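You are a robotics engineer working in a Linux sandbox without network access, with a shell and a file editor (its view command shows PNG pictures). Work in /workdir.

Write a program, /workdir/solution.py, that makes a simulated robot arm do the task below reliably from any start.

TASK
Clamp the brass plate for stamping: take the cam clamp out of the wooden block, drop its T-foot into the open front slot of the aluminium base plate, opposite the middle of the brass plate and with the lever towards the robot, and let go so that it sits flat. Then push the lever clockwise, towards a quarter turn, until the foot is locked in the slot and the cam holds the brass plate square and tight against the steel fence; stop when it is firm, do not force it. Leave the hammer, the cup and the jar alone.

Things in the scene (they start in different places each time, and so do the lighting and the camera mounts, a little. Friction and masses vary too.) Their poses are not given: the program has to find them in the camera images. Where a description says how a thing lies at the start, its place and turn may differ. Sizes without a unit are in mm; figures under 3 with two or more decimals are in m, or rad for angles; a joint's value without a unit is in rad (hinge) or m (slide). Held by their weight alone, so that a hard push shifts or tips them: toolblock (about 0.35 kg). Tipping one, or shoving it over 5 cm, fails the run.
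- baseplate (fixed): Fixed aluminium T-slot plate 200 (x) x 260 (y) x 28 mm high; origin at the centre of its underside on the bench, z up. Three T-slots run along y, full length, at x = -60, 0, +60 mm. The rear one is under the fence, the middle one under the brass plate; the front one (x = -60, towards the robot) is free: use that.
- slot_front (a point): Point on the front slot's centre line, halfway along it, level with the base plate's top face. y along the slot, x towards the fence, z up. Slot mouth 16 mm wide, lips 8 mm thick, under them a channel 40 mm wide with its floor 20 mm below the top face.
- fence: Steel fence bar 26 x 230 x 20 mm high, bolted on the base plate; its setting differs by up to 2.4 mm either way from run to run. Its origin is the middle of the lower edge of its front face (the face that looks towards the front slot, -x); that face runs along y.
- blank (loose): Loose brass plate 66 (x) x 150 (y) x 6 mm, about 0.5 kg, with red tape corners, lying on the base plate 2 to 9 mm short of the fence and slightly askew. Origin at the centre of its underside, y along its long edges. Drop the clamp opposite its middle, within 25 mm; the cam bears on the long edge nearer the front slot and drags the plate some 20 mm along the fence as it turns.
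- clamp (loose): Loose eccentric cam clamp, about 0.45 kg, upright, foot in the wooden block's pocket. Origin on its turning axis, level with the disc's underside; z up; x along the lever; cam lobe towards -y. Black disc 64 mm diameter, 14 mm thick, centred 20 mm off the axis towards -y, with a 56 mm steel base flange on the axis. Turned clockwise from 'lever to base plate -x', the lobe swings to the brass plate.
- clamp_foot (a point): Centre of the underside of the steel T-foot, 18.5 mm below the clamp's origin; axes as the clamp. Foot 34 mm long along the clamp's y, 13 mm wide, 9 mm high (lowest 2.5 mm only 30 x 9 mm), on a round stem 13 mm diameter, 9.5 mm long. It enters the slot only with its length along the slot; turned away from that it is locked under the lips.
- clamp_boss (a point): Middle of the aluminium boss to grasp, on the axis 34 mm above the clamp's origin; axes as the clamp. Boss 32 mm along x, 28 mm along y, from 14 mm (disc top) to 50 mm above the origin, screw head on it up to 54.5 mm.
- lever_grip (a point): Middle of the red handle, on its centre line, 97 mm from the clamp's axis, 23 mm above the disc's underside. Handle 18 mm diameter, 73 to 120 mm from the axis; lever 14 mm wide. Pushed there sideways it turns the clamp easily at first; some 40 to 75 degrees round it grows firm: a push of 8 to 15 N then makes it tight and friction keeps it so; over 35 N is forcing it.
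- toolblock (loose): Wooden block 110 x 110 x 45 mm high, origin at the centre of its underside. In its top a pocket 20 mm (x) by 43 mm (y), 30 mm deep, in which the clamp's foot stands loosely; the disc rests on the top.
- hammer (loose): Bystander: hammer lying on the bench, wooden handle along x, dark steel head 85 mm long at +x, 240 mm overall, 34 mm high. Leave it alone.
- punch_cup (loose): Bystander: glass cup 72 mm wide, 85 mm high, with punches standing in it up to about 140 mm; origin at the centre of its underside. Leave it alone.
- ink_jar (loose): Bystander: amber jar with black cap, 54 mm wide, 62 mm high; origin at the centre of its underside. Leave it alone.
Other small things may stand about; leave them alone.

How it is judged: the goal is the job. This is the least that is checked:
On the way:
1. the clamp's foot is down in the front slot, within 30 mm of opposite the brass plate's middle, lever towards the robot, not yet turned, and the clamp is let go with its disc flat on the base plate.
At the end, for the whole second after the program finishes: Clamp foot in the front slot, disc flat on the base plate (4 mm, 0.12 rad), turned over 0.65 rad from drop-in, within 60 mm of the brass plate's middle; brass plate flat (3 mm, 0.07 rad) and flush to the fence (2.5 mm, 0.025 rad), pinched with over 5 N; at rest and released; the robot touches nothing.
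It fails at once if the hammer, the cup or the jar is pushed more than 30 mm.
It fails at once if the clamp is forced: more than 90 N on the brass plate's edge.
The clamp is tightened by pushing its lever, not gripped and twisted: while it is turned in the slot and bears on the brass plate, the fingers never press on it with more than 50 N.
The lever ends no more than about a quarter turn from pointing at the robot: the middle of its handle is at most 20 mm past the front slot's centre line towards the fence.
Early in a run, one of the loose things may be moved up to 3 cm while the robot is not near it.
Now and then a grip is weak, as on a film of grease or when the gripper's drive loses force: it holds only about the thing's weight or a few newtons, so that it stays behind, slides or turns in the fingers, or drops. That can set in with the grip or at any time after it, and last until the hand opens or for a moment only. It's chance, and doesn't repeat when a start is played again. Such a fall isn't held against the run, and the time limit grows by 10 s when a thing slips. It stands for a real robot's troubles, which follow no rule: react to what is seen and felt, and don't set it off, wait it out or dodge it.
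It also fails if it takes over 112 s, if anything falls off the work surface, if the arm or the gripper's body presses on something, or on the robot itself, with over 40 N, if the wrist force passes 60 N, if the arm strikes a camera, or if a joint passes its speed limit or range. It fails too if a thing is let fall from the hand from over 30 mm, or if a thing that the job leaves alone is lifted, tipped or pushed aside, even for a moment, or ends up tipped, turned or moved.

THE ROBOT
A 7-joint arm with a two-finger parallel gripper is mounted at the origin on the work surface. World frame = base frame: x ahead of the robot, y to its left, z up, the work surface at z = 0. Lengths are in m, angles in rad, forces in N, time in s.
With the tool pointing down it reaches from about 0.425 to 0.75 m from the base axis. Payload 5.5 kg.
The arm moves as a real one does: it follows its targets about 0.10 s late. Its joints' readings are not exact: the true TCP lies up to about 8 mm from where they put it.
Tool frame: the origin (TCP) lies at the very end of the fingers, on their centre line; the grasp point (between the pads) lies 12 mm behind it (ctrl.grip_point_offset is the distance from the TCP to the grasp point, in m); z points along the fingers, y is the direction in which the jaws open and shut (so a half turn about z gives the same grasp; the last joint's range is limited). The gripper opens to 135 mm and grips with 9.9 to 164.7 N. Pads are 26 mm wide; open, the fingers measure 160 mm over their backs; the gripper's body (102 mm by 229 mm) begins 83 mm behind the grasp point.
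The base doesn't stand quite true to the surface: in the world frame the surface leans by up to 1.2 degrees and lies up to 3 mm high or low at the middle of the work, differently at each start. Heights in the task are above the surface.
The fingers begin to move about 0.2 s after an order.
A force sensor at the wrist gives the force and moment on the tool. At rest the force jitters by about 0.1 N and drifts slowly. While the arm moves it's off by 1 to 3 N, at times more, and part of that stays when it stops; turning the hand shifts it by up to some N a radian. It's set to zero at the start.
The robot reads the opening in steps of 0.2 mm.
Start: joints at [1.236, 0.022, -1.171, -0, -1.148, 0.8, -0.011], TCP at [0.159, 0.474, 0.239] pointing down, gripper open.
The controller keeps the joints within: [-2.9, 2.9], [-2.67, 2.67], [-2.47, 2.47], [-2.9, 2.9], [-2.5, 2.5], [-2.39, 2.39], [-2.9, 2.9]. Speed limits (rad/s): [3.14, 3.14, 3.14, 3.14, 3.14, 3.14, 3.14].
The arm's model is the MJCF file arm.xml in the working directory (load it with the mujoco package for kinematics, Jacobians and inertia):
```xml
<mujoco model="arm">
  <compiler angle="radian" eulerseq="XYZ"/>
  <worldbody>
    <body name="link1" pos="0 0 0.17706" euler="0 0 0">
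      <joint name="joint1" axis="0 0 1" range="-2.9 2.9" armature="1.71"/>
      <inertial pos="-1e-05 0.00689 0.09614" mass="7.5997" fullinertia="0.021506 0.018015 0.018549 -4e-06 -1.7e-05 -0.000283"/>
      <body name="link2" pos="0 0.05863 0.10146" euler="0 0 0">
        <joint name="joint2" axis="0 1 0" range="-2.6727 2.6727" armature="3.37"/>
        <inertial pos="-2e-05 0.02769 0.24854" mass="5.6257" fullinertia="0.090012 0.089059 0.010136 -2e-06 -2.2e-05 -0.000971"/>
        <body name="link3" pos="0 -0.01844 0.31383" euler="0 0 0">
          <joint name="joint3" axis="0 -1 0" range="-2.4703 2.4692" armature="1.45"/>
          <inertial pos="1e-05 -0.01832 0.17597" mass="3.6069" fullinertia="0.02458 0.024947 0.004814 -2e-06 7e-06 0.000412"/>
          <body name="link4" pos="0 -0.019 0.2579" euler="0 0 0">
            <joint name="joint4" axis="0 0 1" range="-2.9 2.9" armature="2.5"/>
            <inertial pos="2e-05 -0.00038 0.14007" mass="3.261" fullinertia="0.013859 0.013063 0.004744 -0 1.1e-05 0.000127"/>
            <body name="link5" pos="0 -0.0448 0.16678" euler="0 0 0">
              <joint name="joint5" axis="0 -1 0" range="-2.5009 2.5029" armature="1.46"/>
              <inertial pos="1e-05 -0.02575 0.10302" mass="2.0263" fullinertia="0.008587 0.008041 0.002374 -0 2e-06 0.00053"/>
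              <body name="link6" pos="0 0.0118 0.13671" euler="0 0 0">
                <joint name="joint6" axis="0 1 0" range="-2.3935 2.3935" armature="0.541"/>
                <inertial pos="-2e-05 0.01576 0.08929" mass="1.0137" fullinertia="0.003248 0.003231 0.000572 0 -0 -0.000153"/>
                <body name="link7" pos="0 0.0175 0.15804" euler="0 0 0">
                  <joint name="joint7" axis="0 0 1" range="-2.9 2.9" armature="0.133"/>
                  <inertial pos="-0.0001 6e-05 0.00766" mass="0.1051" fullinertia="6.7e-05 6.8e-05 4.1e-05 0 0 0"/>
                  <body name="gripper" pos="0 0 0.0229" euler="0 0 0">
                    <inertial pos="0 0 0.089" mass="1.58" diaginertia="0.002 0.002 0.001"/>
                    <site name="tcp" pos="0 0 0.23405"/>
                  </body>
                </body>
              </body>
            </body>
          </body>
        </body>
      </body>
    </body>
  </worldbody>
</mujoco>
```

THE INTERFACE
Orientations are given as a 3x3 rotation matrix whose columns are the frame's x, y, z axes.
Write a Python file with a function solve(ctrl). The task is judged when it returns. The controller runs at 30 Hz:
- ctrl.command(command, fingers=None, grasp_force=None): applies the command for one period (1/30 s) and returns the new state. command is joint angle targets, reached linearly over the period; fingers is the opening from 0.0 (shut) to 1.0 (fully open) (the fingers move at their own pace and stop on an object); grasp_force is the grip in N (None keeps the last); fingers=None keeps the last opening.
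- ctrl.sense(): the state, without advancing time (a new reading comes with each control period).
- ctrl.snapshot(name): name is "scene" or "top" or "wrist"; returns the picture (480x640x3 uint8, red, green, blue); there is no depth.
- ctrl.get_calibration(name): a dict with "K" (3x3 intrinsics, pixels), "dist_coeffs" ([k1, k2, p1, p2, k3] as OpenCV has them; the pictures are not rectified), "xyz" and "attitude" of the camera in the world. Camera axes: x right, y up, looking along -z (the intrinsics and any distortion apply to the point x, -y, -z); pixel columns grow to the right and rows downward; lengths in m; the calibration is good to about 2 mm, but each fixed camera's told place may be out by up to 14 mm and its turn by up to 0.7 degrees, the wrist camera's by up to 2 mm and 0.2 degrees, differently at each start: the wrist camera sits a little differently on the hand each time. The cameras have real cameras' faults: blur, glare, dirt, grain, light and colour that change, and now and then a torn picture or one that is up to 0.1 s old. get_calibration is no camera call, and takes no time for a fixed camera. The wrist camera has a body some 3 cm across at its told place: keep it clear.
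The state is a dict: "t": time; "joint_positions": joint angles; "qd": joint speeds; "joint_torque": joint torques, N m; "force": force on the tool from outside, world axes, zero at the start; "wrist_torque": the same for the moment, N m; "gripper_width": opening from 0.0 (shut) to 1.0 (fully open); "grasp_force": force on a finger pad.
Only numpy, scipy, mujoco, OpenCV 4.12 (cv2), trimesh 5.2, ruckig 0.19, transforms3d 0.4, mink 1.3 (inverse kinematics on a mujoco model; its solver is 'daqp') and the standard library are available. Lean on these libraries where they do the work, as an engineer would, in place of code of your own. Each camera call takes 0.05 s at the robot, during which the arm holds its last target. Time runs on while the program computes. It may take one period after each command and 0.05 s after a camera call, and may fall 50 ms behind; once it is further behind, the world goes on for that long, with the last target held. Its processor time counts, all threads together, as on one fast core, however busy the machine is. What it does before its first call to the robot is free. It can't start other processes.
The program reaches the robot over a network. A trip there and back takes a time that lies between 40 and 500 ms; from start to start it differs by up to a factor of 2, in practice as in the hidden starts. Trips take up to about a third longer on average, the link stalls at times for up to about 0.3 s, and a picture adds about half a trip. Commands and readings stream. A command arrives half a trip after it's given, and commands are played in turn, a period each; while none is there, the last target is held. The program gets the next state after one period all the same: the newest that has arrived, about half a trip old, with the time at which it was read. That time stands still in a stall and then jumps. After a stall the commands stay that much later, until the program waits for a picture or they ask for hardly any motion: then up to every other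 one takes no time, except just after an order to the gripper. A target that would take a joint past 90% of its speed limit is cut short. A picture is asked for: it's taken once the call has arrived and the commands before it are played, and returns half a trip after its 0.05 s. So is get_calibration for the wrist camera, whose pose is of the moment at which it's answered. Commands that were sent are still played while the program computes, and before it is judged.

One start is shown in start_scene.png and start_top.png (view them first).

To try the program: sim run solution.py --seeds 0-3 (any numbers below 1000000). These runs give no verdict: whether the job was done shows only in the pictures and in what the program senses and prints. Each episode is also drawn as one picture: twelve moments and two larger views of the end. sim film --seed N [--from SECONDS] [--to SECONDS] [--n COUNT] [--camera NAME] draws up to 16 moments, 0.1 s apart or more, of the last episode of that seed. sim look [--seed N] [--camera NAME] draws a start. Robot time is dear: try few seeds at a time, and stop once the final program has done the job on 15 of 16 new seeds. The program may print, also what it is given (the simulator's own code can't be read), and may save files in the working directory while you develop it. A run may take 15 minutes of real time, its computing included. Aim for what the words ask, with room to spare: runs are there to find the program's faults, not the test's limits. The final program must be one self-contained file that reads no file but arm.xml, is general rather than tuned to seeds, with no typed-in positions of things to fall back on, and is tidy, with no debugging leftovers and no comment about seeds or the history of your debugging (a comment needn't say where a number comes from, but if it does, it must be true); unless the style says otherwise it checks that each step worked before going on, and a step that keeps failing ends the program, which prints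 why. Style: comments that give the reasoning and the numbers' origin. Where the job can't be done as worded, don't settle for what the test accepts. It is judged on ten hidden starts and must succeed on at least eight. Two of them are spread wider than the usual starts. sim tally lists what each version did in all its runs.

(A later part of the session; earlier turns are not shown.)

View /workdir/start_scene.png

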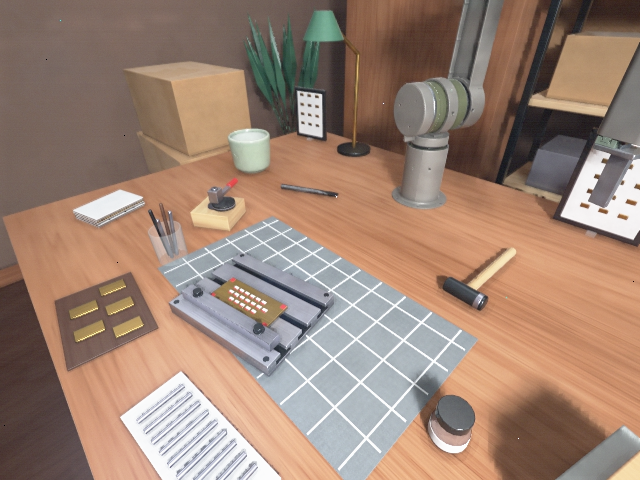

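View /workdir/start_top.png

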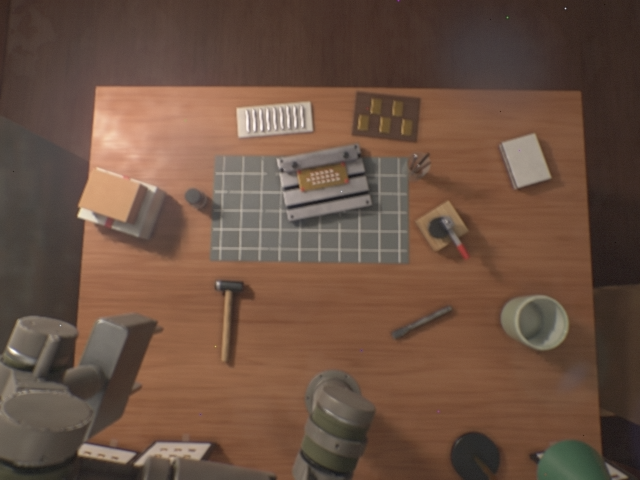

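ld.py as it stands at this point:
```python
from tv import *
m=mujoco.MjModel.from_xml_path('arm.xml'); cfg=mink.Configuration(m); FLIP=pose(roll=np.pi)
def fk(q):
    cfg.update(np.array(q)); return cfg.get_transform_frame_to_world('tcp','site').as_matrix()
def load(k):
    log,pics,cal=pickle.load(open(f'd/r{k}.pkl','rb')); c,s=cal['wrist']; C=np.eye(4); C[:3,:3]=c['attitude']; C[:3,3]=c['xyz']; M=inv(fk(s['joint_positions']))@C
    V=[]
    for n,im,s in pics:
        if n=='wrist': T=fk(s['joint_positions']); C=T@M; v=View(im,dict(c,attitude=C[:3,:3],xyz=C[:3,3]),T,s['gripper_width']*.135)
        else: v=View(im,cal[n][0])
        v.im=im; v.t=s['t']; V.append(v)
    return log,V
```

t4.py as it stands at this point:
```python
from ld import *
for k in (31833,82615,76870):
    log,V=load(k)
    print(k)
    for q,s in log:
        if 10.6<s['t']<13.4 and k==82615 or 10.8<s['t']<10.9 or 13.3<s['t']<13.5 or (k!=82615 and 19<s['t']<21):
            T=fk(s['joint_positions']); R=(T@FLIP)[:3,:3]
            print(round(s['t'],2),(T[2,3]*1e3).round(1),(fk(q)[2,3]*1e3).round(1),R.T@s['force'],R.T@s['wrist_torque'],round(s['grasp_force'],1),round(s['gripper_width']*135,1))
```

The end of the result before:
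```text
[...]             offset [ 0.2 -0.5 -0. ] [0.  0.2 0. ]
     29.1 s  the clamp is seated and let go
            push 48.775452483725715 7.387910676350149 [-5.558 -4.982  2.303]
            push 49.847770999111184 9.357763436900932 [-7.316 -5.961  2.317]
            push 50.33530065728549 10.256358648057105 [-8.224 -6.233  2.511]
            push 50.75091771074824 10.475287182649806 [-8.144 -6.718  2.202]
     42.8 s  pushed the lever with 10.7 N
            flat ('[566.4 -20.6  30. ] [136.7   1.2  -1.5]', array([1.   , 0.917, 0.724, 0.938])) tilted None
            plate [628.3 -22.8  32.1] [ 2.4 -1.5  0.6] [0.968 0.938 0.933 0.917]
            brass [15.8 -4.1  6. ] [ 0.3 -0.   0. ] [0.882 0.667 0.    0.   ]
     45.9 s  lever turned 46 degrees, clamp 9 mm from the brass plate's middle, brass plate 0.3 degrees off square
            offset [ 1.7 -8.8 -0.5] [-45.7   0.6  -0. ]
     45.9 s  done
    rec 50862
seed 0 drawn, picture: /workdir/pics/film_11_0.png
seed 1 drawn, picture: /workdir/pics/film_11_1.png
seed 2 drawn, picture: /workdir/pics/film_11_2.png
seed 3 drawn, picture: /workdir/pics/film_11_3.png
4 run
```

```bash
cd /workdir; cat > t4.py <<'E'
from ld import *
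import sys
log,V=load(sys.argv[1]); a,b=float(sys.argv[2]),float(sys.argv[3])
for q,s in log[::int(sys.argv[4])]:
    if a<s['t']<b:
        T=fk(s['joint_positions']); R=(T@FLIP)[:3,:3]
        print(round(s['t'],2),(T[:3,3]*1e3).round(1),(fk(q)[:3,3]*1e3).round(1),(R.T@s['force']).round(1),(R.T@s['wrist_torque']).round(2),round(s['grasp_force'],1),round(s['gripper_width']*135,1))
E
python t4.py 31833 12 17.3 2; echo;  python t4.py 82615 13.3 18 2; echo; python t4.py 50862 22.5 26.5 2; python -c "
from ld import *
L=[]
for k in (31833,82615): L+=[v.im for v in load(k)[1][5:8]]
mont(L,'m.png')"
```

View /workdir/m.png

```text
12.07 [ 495.1 -188.5   70.1] [ 494.8 -188.7   79.4] [-3.3 -0.9  2.4] [-0.15  0.8   0.  ] 44.9 27.8
12.12 [ 495.1 -188.5   70.1] [ 494.8 -188.7   80. ] [-3.3 -1.   2.5] [-0.17  0.78  0.02] 44.9 27.8
12.18 [ 495.1 -188.5   70.1] [ 494.8 -188.7   80. ] [-3.2 -1.   2.4] [-0.16  0.8   0.03] 44.9 27.8
12.23 [ 495.1 -188.5   70.1] [ 494.8 -188.7   80. ] [-3.4 -1.1  2.4] [-0.16  0.79  0.02] 44.9 27.8
12.32 [ 495.2 -188.6   70.2] [ 494.8 -188.7   80. ] [ 0.7 -0.5 -5.4] [-0.   -0.14  0.01] 44.9 27.8
12.39 [ 496.2 -189.1   72. ] [ 494.8 -188.7   80. ] [-0.3  0.9 -4.7] [ 0.27  0.05 -0.01] 44.9 27.8
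12.46 [ 495.5 -188.9   74.3] [ 494.8 -188.7   80. ] [-0.2 -0.3 -3.7] [0.08 0.04 0.01] 44.9 27.8
13.01 [ 494.6 -188.5   78.7] [ 494.8 -188.7   80.2] [ 0.1  1.1 -4. ] [ 0.15  0.   -0.01] 45.0 27.8
13.11 [ 494.7 -188.5   79.2] [ 494.8 -188.7   81.6] [-0.3 -0.7 -4.6] [-0.09  0.02 -0.  ] 45.0 27.8
13.18 [ 495.1 -188.7   79.7] [ 494.8 -188.7   85.1] [-0.4  0.5 -4. ] [0.11 0.03 0.01] 45.0 27.8
13.23 [ 495.3 -188.8   80. ] [ 494.8 -188.7   90.2] [-0.2  0.3 -4.3] [0.08 0.03 0.01] 45.0 27.8
13.28 [ 495.3 -188.8   80.1] [ 494.8 -188.7   95.7] [ 0.1  0.3 -4.4] [0.08 0.02 0.  ] 45.0 27.8
13.38 [ 495.4 -188.8   80.2] [ 494.8 -188.7  100.4] [-0.1  0.1 -4.5] [0.06 0.01 0.02] 45.0 27.8
13.44 [ 495.  -188.6   80.7] [ 494.8 -188.7  103.1] [-0.2 -0.6 -4.8] [0.03 0.02 0.  ] 45.0 27.8
13.5 [ 494.5 -188.4   82. ] [ 494.8 -188.7  104. ] [-0.1 -0.6 -5.4] [0.03 0.01 0.01] 45.0 27.8
13.57 [ 494.4 -188.4   85.3] [ 494.8 -188.7  104. ] [-0.1 -0.3 -5.4] [0.07 0.02 0.01] 45.0 27.8
13.63 [ 494.6 -188.5   90.2] [ 494.8 -188.7  104. ] [ 0.3  0.  -5.2] [0.09 0.02 0.  ] 45.0 27.8
13.69 [ 494.8 -188.6   94.9] [ 494.9 -188.7  104. ] [-0.5  0.1 -4. ] [ 0.09  0.04 -0.  ] 45.0 27.8
13.75 [ 495.  -188.7   99.2] [ 494.9 -188.8  104. ] [-0.5  0.1 -3.5] [0.09 0.04 0.01] 45.0 27.8
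13.82 [ 495.1 -188.7  102.5] [ 494.9 -188.8  104. ] [ 0.2  0.2 -3.4] [0.08 0.01 0.  ] 45.0 27.8
13.9 [ 495.1 -188.7  104.1] [ 494.9 -188.8  104. ] [-0.2 -0.2 -3.6] [0.06 0.04 0.  ] 45.0 27.8
13.96 [ 495.  -188.6  104.2] [ 495.1 -188.4  104. ] [-0.  -0.5 -3.9] [0.07 0.02 0.  ] 45.0 27.8
14.04 [ 494.9 -188.6  104.5] [ 495.5 -187.   104.1] [-0.4 -0.5 -4.7] [0.04 0.03 0.  ] 45.0 27.8
14.1 [ 495.1 -188.7  105.5] [ 496.4 -183.8  104.1] [-0.2 -0.5 -4. ] [0.06 0.02 0.01] 45.0 27.8
14.17 [ 495.5 -189.2  107.1] [ 497.9 -178.7  104.1] [-0.5 -0.2 -3.7] [ 0.06  0.05 -0.01] 45.0 27.8
14.23 [ 495.7 -189.7  107.9] [ 499.8 -172.   104.2] [-0.   0.2 -3.6] [ 0.11  0.02 -0.01] 45.0 27.8
14.31 [ 495.4 -190.   107.2] [ 501.8 -164.3  104.3] [-0.1 -0.1 -4.1] [ 0.08  0.02 -0.01] 45.0 27.8
14.36 [ 495.1 -189.9  106.6] [ 503.8 -156.1  104.4] [-0.2  0.  -4.6] [0.07 0.05 0.01] 45.0 27.8
14.42 [ 494.9 -189.8  106. ] [ 505.7 -148.   104.5] [-0.2  0.3 -4.4] [0.09 0.02 0.01] 45.0 27.8
14.48 [ 494.9 -189.5  105.7] [ 507.5 -139.9  104.6] [ 1.2  0.4 -4.3] [ 0.13 -0.16 -0.01] 45.0 27.8
14.54 [ 495.7 -187.5  105.6] [ 509.1 -131.7  104.7] [ 1.1  0.6 -4.3] [ 0.13 -0.12  0.  ] 45.0 27.8
14.64 [ 498.4 -180.1  105.6] [ 510.6 -123.5  104.8] [ 0.8  0.8 -4.6] [ 0.14 -0.07  0.  ] 45.0 27.8
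14.7 [ 500.5 -174.3  105.6] [ 511.9 -115.3  104.9] [-0.1  1.  -4.8] [0.21 0.02 0.01] 45.0 27.8
14.75 [ 502.  -168.5  105.6] [ 513.1 -107.1  104.9] [ 0.3  0.5 -4.4] [ 0.1   0.02 -0.  ] 45.0 27.8
14.83 [ 504.7 -158.5  105.5] [514.2 -98.8 105. ] [ 0.3 -0.2 -4.8] [ 0.11  0.04 -0.01] 45.0 27.8
14.89 [ 506.3 -151.4  105.1] [515.2 -90.6 105.1] [ 0.4  1.  -4.8] [ 0.14  0.09 -0.01] 45.0 27.8
14.97 [ 507.8 -142.   104.8] [516.  -82.4 105.2] [ 0.1  0.1 -3.9] [0.1  0.06 0.  ] 45.0 27.8
15.03 [ 509.1 -133.8  104.9] [516.7 -74.1 105.3] [ 0.2  0.7 -4.3] [0.11 0.06 0.01] 45.0 27.8
15.1 [ 510.3 -125.5  105. ] [517.2 -65.9 105.4] [-0.6 -0.5 -3.6] [0.11 0.08 0.01] 45.0 27.8
15.18 [ 511.5 -116.2  105.1] [517.6 -57.6 105.5] [-0.6  0.1 -4. ] [0.12 0.08 0.01] 45.0 27.8
15.23 [ 512.3 -109.   105.2] [517.9 -49.4 105.6] [-1.   0.5 -4.9] [0.1  0.08 0.02] 45.0 27.8
15.3 [ 513.1 -100.7  105.3] [518.1 -41.2 105.7] [ 0.1  0.5 -4.7] [0.12 0.08 0.  ] 45.0 27.8
15.35 [513.7 -94.5 105.4] [518.1 -32.9 105.8] [-0.4  1.3 -5.3] [0.1  0.08 0.  ] 45.0 27.8
15.44 [514.4 -83.2 105.5] [518.  -24.7 105.9] [-0.8  0.9 -3.9] [0.09 0.08 0.02] 45.0 27.8
15.51 [514.8 -74.9 105.6] [517.8 -16.5 105.9] [-0.4  1.  -4.2] [0.1  0.1  0.01] 45.0 27.8
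15.57 [515.1 -66.7 105.7] [517.5  -8.3 106. ] [-0.1  1.5 -4. ] [0.11 0.14 0.  ] 45.0 27.8
15.6 [515.3 -63.6 105.7] [517.   -0.1 106.1] [-0.6  1.2 -4.1] [0.07 0.04 0.01] 45.0 27.8
15.71 [516.3 -50.4 105.9] [516.4   8.  106.2] [-1.5  1.1 -3.3] [0.1  0.14 0.01] 45.0 27.8
15.75 [516.4 -45.3 106. ] [515.6  16.2 106.3] [-1.4  1.4 -4.4] [0.08 0.11 0.01] 45.0 27.8
15.83 [516.5 -35.1 106.1] [514.7  24.3 106.4] [-1.2  0.6 -4.2] [0.09 0.1  0.01] 45.0 27.8
15.89 [516.4 -28.  106.2] [513.7  32.4 106.5] [-1.3  0.8 -4.7] [0.08 0.12 0.01] 45.0 27.8
15.97 [516.2 -18.8 106.3] [512.6  40.4 106.6] [-1.   0.3 -4.9] [0.08 0.13 0.01] 45.0 27.8
16.02 [516.  -12.7 106.4] [511.4  48.5 106.7] [-0.3  1.2 -4.3] [ 0.09  0.12 -0.  ] 45.0 27.8
16.1 [515.5  -2.6 106.5] [510.   56.5 106.8] [-1.3  1.  -4.4] [0.08 0.12 0.01] 45.0 27.8
16.16 [515.    4.5 106.6] [508.5  64.3 106.9] [-0.9  1.  -4.3] [0.08 0.14 0.01] 45.0 27.8
16.23 [514.2  13.6 106.7] [507.1  71.4 106.9] [-0.9  1.1 -4.7] [0.07 0.13 0.01] 45.0 27.8
16.29 [513.5  20.6 106.8] [505.9  77.  107. ] [-1.3  1.8 -4.4] [0.07 0.12 0.02] 45.0 27.8
16.36 [512.5  28.6 106.9] [505.   80.7 107. ] [-1.5  1.8 -4.6] [0.06 0.12 0.01] 45.0 27.8
16.4 [511.9  33.6 106.9] [504.6  82.6 107.1] [ 0.   1.7 -4. ] [0.06 0.11 0.01] 45.0 27.8
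16.51 [509.9  46.6 107.1] [504.4  83.3 107.1] [-1.3  0.2 -3.9] [0.04 0.15 0.  ] 45.0 27.8
16.57 [508.6  54.4 107.2] [504.4  83.3 107.1] [-0.6  1.  -4.5] [0.01 0.13 0.  ] 45.0 27.8
16.63 [507.4  60.9 107.3] [504.4  83.3 107.1] [-1.  -0.  -4.6] [-0.01  0.09 -0.  ] 45.0 27.8
16.68 [506.5  65.7 107.3] [504.4  83.3 107.1] [-0.   0.4 -4.1] [-0.02  0.09  0.01] 45.0 27.8
16.74 [505.6  70.3 107.4] [504.4  83.3 107.1] [-0.8 -0.1 -4.3] [-0.05  0.09  0.02] 45.0 27.8
16.79 [504.9  73.5 107.4] [504.4  83.3 107.1] [-0.9  0.3 -4.7] [-0.06  0.09  0.02] 45.0 27.8

13.82 [ 531.  -409.5   77.1] [ 530.8 -410.1   79.2] [ 0.6 -0.3 -4.3] [0.06 0.06 0.  ] 44.9 27.8
13.87 [ 531.1 -409.5   77.5] [ 530.8 -410.1   79.8] [ 0.8 -0.4 -3.9] [0.05 0.05 0.01] 44.9 27.8
13.96 [ 531.1 -409.5   78.1] [ 530.8 -410.1   82.2] [ 1.2 -0.3 -3.9] [ 0.06  0.07 -0.  ] 44.9 27.8
14.03 [ 531.1 -409.5   78.4] [ 530.8 -410.1   86.5] [ 0.9 -0.1 -4.1] [0.05 0.04 0.01] 44.9 27.8
14.09 [ 531.2 -409.6   78.8] [ 530.8 -410.1   91.7] [ 1.  -0.3 -3.7] [ 0.06  0.06 -0.  ] 44.9 27.8
14.12 [ 531.3 -409.7   79. ] [ 530.8 -410.1   96.5] [ 0.8 -0.2 -3.8] [0.06 0.07 0.01] 44.9 27.8
14.18 [ 531.4 -409.8   79.2] [ 530.8 -410.1   99.7] [ 0.9 -0.3 -3.6] [ 0.06  0.04 -0.01] 44.9 27.8
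14.28 [ 531.7 -410.    79.9] [ 530.8 -410.1  100.9] [ 0.9  0.  -4.3] [0.08 0.1  0.01] 44.9 27.8
14.36 [ 531.2 -409.6   82. ] [ 530.8 -410.1  101. ] [ 1.6  0.1 -3.6] [ 0.05  0.02 -0.01] 44.9 27.8
14.42 [ 531.1 -409.5   84.2] [ 530.8 -410.1  101. ] [ 1.4  0.  -4.9] [0.02 0.03 0.  ] 44.9 27.8
14.49 [ 531.1 -409.5   88.5] [ 530.9 -410.1  101. ] [ 1.3 -0.5 -4.7] [0.06 0.06 0.02] 44.9 27.8
14.56 [ 531.2 -409.6   93.5] [ 530.9 -410.1  101. ] [ 1.4 -0.7 -2.5] [ 0.04 -0.02  0.02] 28.8 27.8
14.62 [ 531.4 -409.7   97.3] [ 530.9 -410.1  101. ] [ 1.1 -0.5 -3.2] [ 0.04  0.02 -0.  ] 45.0 27.8
14.67 [ 531.4 -409.8   99.6] [ 531.1 -409.5  101. ] [ 0.8 -0.  -2.7] [0.06 0.05 0.02] 45.0 27.8
14.75 [ 531.4 -409.8  101.1] [ 531.9 -407.2  101. ] [ 0.6  0.1 -3.5] [0.04 0.06 0.01] 45.0 27.8
14.82 [ 531.3 -409.7  101.7] [ 533.6 -402.3  101. ] [ 0.8  0.1 -4.1] [ 0.06  0.02 -0.01] 45.0 27.8
14.89 [ 531.3 -409.9  103. ] [ 536.2 -394.4  101.1] [ 0.7 -0.5 -3.5] [-0.04  0.08 -0.01] 45.0 27.8
14.95 [ 530.9 -410.4  103.8] [ 539.6 -384.   101.1] [ 1.3  0.2 -3.6] [0.07 0.05 0.01] 45.0 27.8
15.03 [ 530.6 -410.8  104.2] [ 543.1 -371.9  101.1] [ 0.9  0.5 -3.5] [0.07 0.06 0.01] 45.0 27.8
15.09 [ 530.7 -410.7  104.2] [ 546.6 -359.4  101.2] [ 1.3  1.3 -3.4] [ 0.17 -0.    0.01] 45.0 27.8
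15.13 [ 531.3 -409.9  104.2] [ 549.8 -346.8  101.2] [ 1.5  1.7 -3.4] [ 0.21 -0.03  0.01] 45.0 27.8
15.22 [ 533.4 -406.1  103.9] [ 552.7 -334.3  101.3] [ 0.3  1.4 -2.5] [ 0.22  0.2  -0.01] 45.0 27.8
15.29 [ 533.6 -398.5  102. ] [ 555.3 -321.8  101.3] [ 3.2  0.9 -4.6] [ 0.18 -0.16 -0.  ] 45.0 27.8
15.36 [ 536.  -389.1  101. ] [ 557.6 -309.2  101.4] [ 0.7  1.6 -4. ] [ 0.18 -0.01 -0.  ] 45.0 27.8
15.42 [ 539.6 -379.5  100.8] [ 559.7 -296.8  101.4] [ 0.   1.1 -2.8] [0.15 0.1  0.03] 45.0 27.8
15.45 [ 541.7 -373.6  100.9] [ 561.5 -284.3  101.5] [ 1.3  0.8 -3.6] [0.11 0.09 0.  ] 45.0 27.8
15.53 [ 546.5 -357.8  101.1] [ 563.  -271.9  101.5] [ 1.2 -0.5 -3.7] [0.03 0.07 0.  ] 45.0 27.8
15.62 [ 550.6 -341.9  101.3] [ 564.3 -259.5  101.6] [ 1.4  0.2 -3.9] [0.04 0.08 0.01] 45.0 27.8
15.68 [ 553.5 -329.4  101.4] [ 565.3 -247.2  101.6] [ 1.2 -0.6 -4.9] [ 0.03  0.09 -0.01] 45.0 27.8
15.76 [ 556.3 -315.4  101.5] [ 566.  -234.9  101.7] [ 0.8 -1.3 -5.1] [0.02 0.08 0.01] 45.0 27.8
15.82 [ 557.9 -306.4  101.6] [ 566.5 -222.7  101.7] [ 1.3 -0.3 -4.6] [-0.    0.04 -0.01] 45.0 27.8
15.88 [ 559.5 -297.3  101.6] [ 566.7 -210.6  101.8] [ 1.   1.1 -3.8] [ 0.2   0.07 -0.01] 45.0 27.8
15.96 [ 561.3 -284.6  101.6] [ 566.7 -198.5  101.8] [ 0.7  0.6 -3.1] [ 0.09  0.07 -0.01] 45.0 27.8
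16.02 [ 562.7 -272.3  101.6] [ 566.4 -186.5  101.9] [ 1.3 -0.1 -3.7] [0.04 0.08 0.  ] 45.0 27.8
16.07 [ 563.7 -263.1  101.6] [ 565.9 -174.6  101.9] [ 1.4  1.1 -4.7] [ 0.04  0.07 -0.  ] 45.0 27.8
16.14 [ 564.8 -250.8  101.7] [ 565.1 -162.8  102. ] [ 1.6  0.4 -4. ] [ 0.04  0.06 -0.  ] 45.0 27.8
16.21 [ 565.7 -238.5  101.8] [ 564.1 -151.   102. ] [ 1.4 -0.3 -4.1] [ 0.04  0.06 -0.01] 45.0 27.8
16.28 [ 566.3 -224.8  101.8] [ 562.8 -139.4  102.1] [ 0.7 -0.6 -4.2] [0.03 0.08 0.  ] 45.0 27.8
16.36 [ 566.5 -211.2  101.9] [ 561.3 -127.9  102.1] [ 1.2 -0.4 -3.7] [0.02 0.07 0.01] 45.0 27.8
16.43 [ 566.5 -199.2  101.9] [ 559.6 -116.4  102.2] [ 0.3  0.2 -3.5] [ 0.04  0.07 -0.01] 45.0 27.8
16.49 [ 566.2 -187.2  102. ] [ 557.6 -105.1  102.2] [ 1.1 -0.  -4. ] [0.04 0.06 0.  ] 45.0 27.8
16.56 [ 565.7 -175.4  102. ] [555.4 -93.9 102.3] [ 0.8  0.1 -4.9] [ 0.03  0.07 -0.  ] 45.0 27.8
16.61 [ 565.1 -166.5  102. ] [553.  -82.8 102.3] [ 0.3  0.3 -4.1] [0.04 0.08 0.01] 45.0 27.8
16.69 [ 563.9 -151.9  102.1] [550.3 -71.9 102.4] [-0.1  0.2 -3.7] [0.02 0.06 0.03] 45.0 27.8
16.74 [ 562.9 -143.2  102.2] [547.5 -61.1 102.4] [ 0.6 -1.1 -3.5] [0.03 0.06 0.01] 45.0 27.8
16.81 [ 561.5 -131.7  102.2] [544.4 -50.4 102.5] [ 1.  -0.5 -4. ] [0.03 0.07 0.  ] 45.0 27.8
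16.88 [ 559.6 -118.9  102.3] [541.2 -39.8 102.5] [ 0.5 -0.  -3.5] [ 0.03  0.08 -0.  ] 45.0 27.8
16.96 [ 557.4 -106.2  102.3] [537.7 -29.4 102.6] [ 0.3  0.1 -2.4] [0.03 0.06 0.01] 45.0 27.8
17.02 [555.2 -95.  102.4] [534.  -19.1 102.6] [ 0.4 -0.2 -3.2] [0.03 0.05 0.01] 45.0 27.8
17.05 [554.4 -90.9 102.4] [530.2  -9.2 102.7] [ 0.4 -0.3 -3.9] [0.03 0.07 0.01] 45.0 27.8
17.14 [550.9 -75.8 102.5] [526.6  -0.3 102.7] [ 0.8 -0.7 -3.9] [ 0.03  0.07 -0.01] 45.0 27.8
17.23 [547.4 -62.3 102.5] [523.7   6.7 102.8] [ 0.4 -0.5 -5. ] [ 0.02  0.06 -0.01] 45.0 27.8
17.25 [546.3 -58.3 102.5] [521.6  11.3 102.8] [ 1.   0.4 -4.4] [0.09 0.05 0.01] 45.0 27.8
17.31 [543.6 -48.5 102.6] [520.5  13.8 102.8] [-0.1  0.3 -4.9] [ 0.04  0.07 -0.01] 45.0 27.8
17.42 [538.2 -30.8 102.6] [520.2  14.6 102.8] [ 0.8  0.2 -4.3] [ 0.01  0.06 -0.01] 45.0 27.8
17.49 [534.1 -19.3 102.7] [520.1  14.7 102.8] [ 0.3  0.2 -3.9] [0.01 0.07 0.  ] 45.0 27.8
17.56 [530.3  -9.5 102.7] [520.1  14.7 102.8] [ 0.2 -1.3 -4.3] [-0.02  0.05  0.  ] 45.0 27.8
17.62 [527.2  -1.7 102.8] [520.1  14.7 102.8] [ 1.1 -1.4 -4.1] [-0.07  0.04 -0.01] 45.0 27.8
17.68 [524.5   4.7 102.8] [520.1  14.7 102.8] [ 0.9 -1.2 -3.9] [-0.12  0.02  0.02] 45.0 27.8
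17.75 [522.   10.5 102.9] [520.1  14.7 102.8] [ 0.9 -1.8 -3.4] [-0.11  0.03 -0.01] 45.0 27.8

22.54 [566.7 -27.   60.4] [566.8 -27.4  57.4] [-0.1  0.4 -3.7] [0.07 0.04 0.01] 45.0 27.8
22.62 [566.7 -27.   60. ] [566.8 -27.4  57.1] [-0.1  0.4 -3.7] [0.08 0.05 0.01] 45.0 27.8
22.68 [566.8 -27.   59.5] [566.8 -27.3  56.6] [ 0.   0.6 -3.7] [0.07 0.06 0.01] 45.0 27.8
22.75 [566.8 -27.   59. ] [566.8 -27.3  56.1] [-0.4  0.3 -3.9] [0.07 0.05 0.01] 45.0 27.8
22.78 [566.8 -27.   58.7] [566.8 -27.3  55.8] [-0.3  0.3 -3.9] [ 0.08  0.05 -0.01] 45.0 27.8
22.88 [566.8 -27.   57.9] [566.8 -27.3  55.3] [-0.   0.3 -4. ] [0.08 0.05 0.  ] 45.0 27.8
22.95 [566.8 -27.   57.4] [566.9 -27.3  54.7] [-0.4  0.4 -3.6] [0.07 0.04 0.  ] 45.0 27.8
23.0 [566.8 -27.   57. ] [566.9 -27.3  54.2] [-0.5  0.5 -4.1] [0.08 0.06 0.01] 45.0 27.8
23.07 [566.8 -27.   56.5] [566.9 -27.3  53.7] [-0.5  0.2 -4.1] [ 0.07  0.05 -0.01] 45.0 27.8
23.15 [566.8 -27.   55.9] [566.9 -27.3  53.1] [-0.5  0.3 -4.1] [ 0.07  0.06 -0.02] 45.0 27.8
23.21 [566.9 -27.   55.6] [566.9 -27.3  52.6] [-0.4  0.2 -3.8] [0.07 0.06 0.  ] 45.0 27.8
23.28 [566.9 -27.   55.1] [566.9 -27.3  52.3] [-0.6  0.2 -4. ] [0.07 0.06 0.01] 45.0 27.8
23.34 [566.9 -27.   54.8] [566.9 -27.3  51.8] [-0.7  0.5 -3.9] [0.07 0.06 0.  ] 45.0 27.8
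23.42 [566.9 -27.   54.2] [566.9 -27.3  51.5] [-0.5  0.5 -4.2] [ 0.07  0.05 -0.01] 45.0 27.8
23.48 [566.9 -27.   53.7] [567.  -27.3  51. ] [-0.4  0.1 -4.2] [0.06 0.05 0.  ] 45.0 27.8
23.55 [566.9 -27.   53.1] [567.  -27.3  50.5] [-0.2  0.1 -1.8] [ 0.06 -0.02  0.01] 45.0 27.8
23.59 [566.9 -27.   53.1] [567.  -27.3  49.9] [ 1.8 -0.2  4. ] [-0.01 -0.34  0.01] 45.0 27.8
23.68 [566.9 -27.   53. ] [567.  -27.3  50.1] [ 3.8 -0.7 11.7] [-0.1  -0.77 -0.01] 45.0 27.8
23.74 [566.8 -27.   53. ] [567.  -27.3  51.2] [ 4.8 -1.  14.9] [-0.14 -0.97  0.  ] 45.0 27.8
23.82 [566.8 -27.   52.9] [566.9 -27.3  52.6] [ 6.1 -1.4 20.3] [-0.18 -1.24 -0.01] 45.0 27.8
23.88 [566.8 -27.   52.9] [566.9 -27.3  53.1] [ 7.7 -1.7 26.2] [-0.26 -1.56  0.01] 45.0 27.8
23.95 [566.8 -27.   52.9] [566.9 -27.3  53.1] [ 9.2 -2.  31.4] [-0.32 -1.86  0.  ] 45.0 27.8
24.02 [566.8 -27.   52.9] [566.9 -27.3  53.1] [ 9.2 -2.  31.6] [-0.33 -1.89  0.  ] 45.0 27.8
24.07 [566.8 -27.   52.9] [566.9 -27.3  53.1] [ 9.3 -2.1 31.6] [-0.31 -1.9   0.01] 45.0 27.8
24.12 [566.8 -27.   52.8] [566.9 -27.3  53.1] [ 9.3 -2.1 31.7] [-0.32 -1.9   0.01] 45.0 27.8
24.18 [566.8 -27.   52.8] [566.9 -27.3  53.1] [ 9.2 -2.1 31.6] [-0.32 -1.92  0.  ] 45.0 27.8
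24.77 [566.8 -27.   52.9] [566.9 -27.3  53.1] [ 9.3 -2.1 31.6] [-0.34 -1.91  0.  ] 45.0 27.8
24.82 [566.8 -27.   52.9] [566.9 -27.3  53.1] [ 9.3 -2.  31.7] [-0.33 -1.89 -0.  ] 45.0 27.8
24.9 [566.8 -27.   52.8] [566.9 -27.3  53.1] [ 9.3 -2.1 31.6] [-0.33 -1.9   0.01] 45.0 27.8
24.95 [566.8 -27.   52.9] [566.9 -27.3  53.1] [ 9.2 -2.1 31.6] [-0.33 -1.91 -0.01] 45.0 27.8
25.03 [566.8 -27.   52.9] [566.9 -27.3  53.1] [ 9.2 -2.  31.6] [-0.33 -1.92 -0.  ] 45.0 27.8
25.41 [566.8 -27.   52.6] [566.9 -27.3  53.1] [-0.   0.  -0.4] [ 0.04 -0.03  0.01] 0.0 63.0
25.47 [566.8 -27.   52.6] [566.9 -27.3  53.1] [-0.1  0.1 -0.5] [ 0.04 -0.04  0.01] 0.0 65.1
25.53 [566.8 -27.   52.6] [566.9 -27.3  53.1] [ 0.   0.3 -0.7] [ 0.05 -0.03 -0.  ] 0.0 65.8
25.58 [566.8 -27.   52.6] [566.9 -27.3  53.1] [ 0.1  0.2 -0.6] [ 0.02 -0.02  0.01] 0.0 66.0
25.67 [566.8 -27.   52.6] [566.9 -27.3  53.1] [-0.3  0.3 -0.3] [ 0.04 -0.01 -0.  ] 0.0 66.0
25.74 [566.8 -27.   52.6] [566.9 -27.3  53.1] [-0.   0.1 -0.5] [ 0.06 -0.01  0.  ] 0.0 66.0
25.81 [566.8 -27.   52.6] [566.9 -27.3  53.1] [-0.1  0.2 -0.5] [ 0.05 -0.01  0.  ] 0.0 66.0
25.88 [566.8 -27.   52.6] [566.9 -27.3  53.7] [-0.   0.2 -0.4] [ 0.03 -0.02 -0.01] 0.0 66.0
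25.94 [566.8 -27.   52.6] [566.9 -27.4  56.2] [-0.1  0.3 -0.5] [ 0.04 -0.01 -0.  ] 0.0 66.0
26.01 [566.8 -27.   52.6] [566.8 -27.4  61.3] [-0.1  0.3 -0.5] [ 0.05 -0.    0.  ] 0.0 66.0
26.07 [566.8 -27.   52.6] [566.8 -27.6  68.4] [-0.1  0.2 -0.6] [0.03 0.01 0.01] 0.0 66.0
26.13 [566.8 -27.   52.6] [566.7 -27.7  76.3] [-0.1  0.2 -0.4] [0.06 0.   0.  ] 0.0 66.0
26.21 [566.8 -27.   52.6] [566.6 -27.8  84.3] [-0.1  0.2 -0.4] [ 0.03 -0.02  0.01] 0.0 66.0
26.27 [566.8 -27.   52.6] [566.6 -28.   91.9] [-0.1  0.2 -0.5] [ 0.04 -0.01 -0.  ] 0.0 66.0
26.34 [567.9 -27.1  53.9] [566.5 -28.1  98. ] [ 0.   0.7 -1.5] [ 0.04 -0.05 -0.01] 0.0 66.0
26.4 [569.2 -27.2  57.2] [566.5 -28.1 101.6] [-1.7  0.7 -1.1] [0.06 0.11 0.01] 0.0 66.0
26.45 [568.2 -27.1  61.4] [566.5 -28.2 102.9] [-0.7 -0.1 -1.9] [ 0.03  0.   -0.01] 0.0 66.0
```

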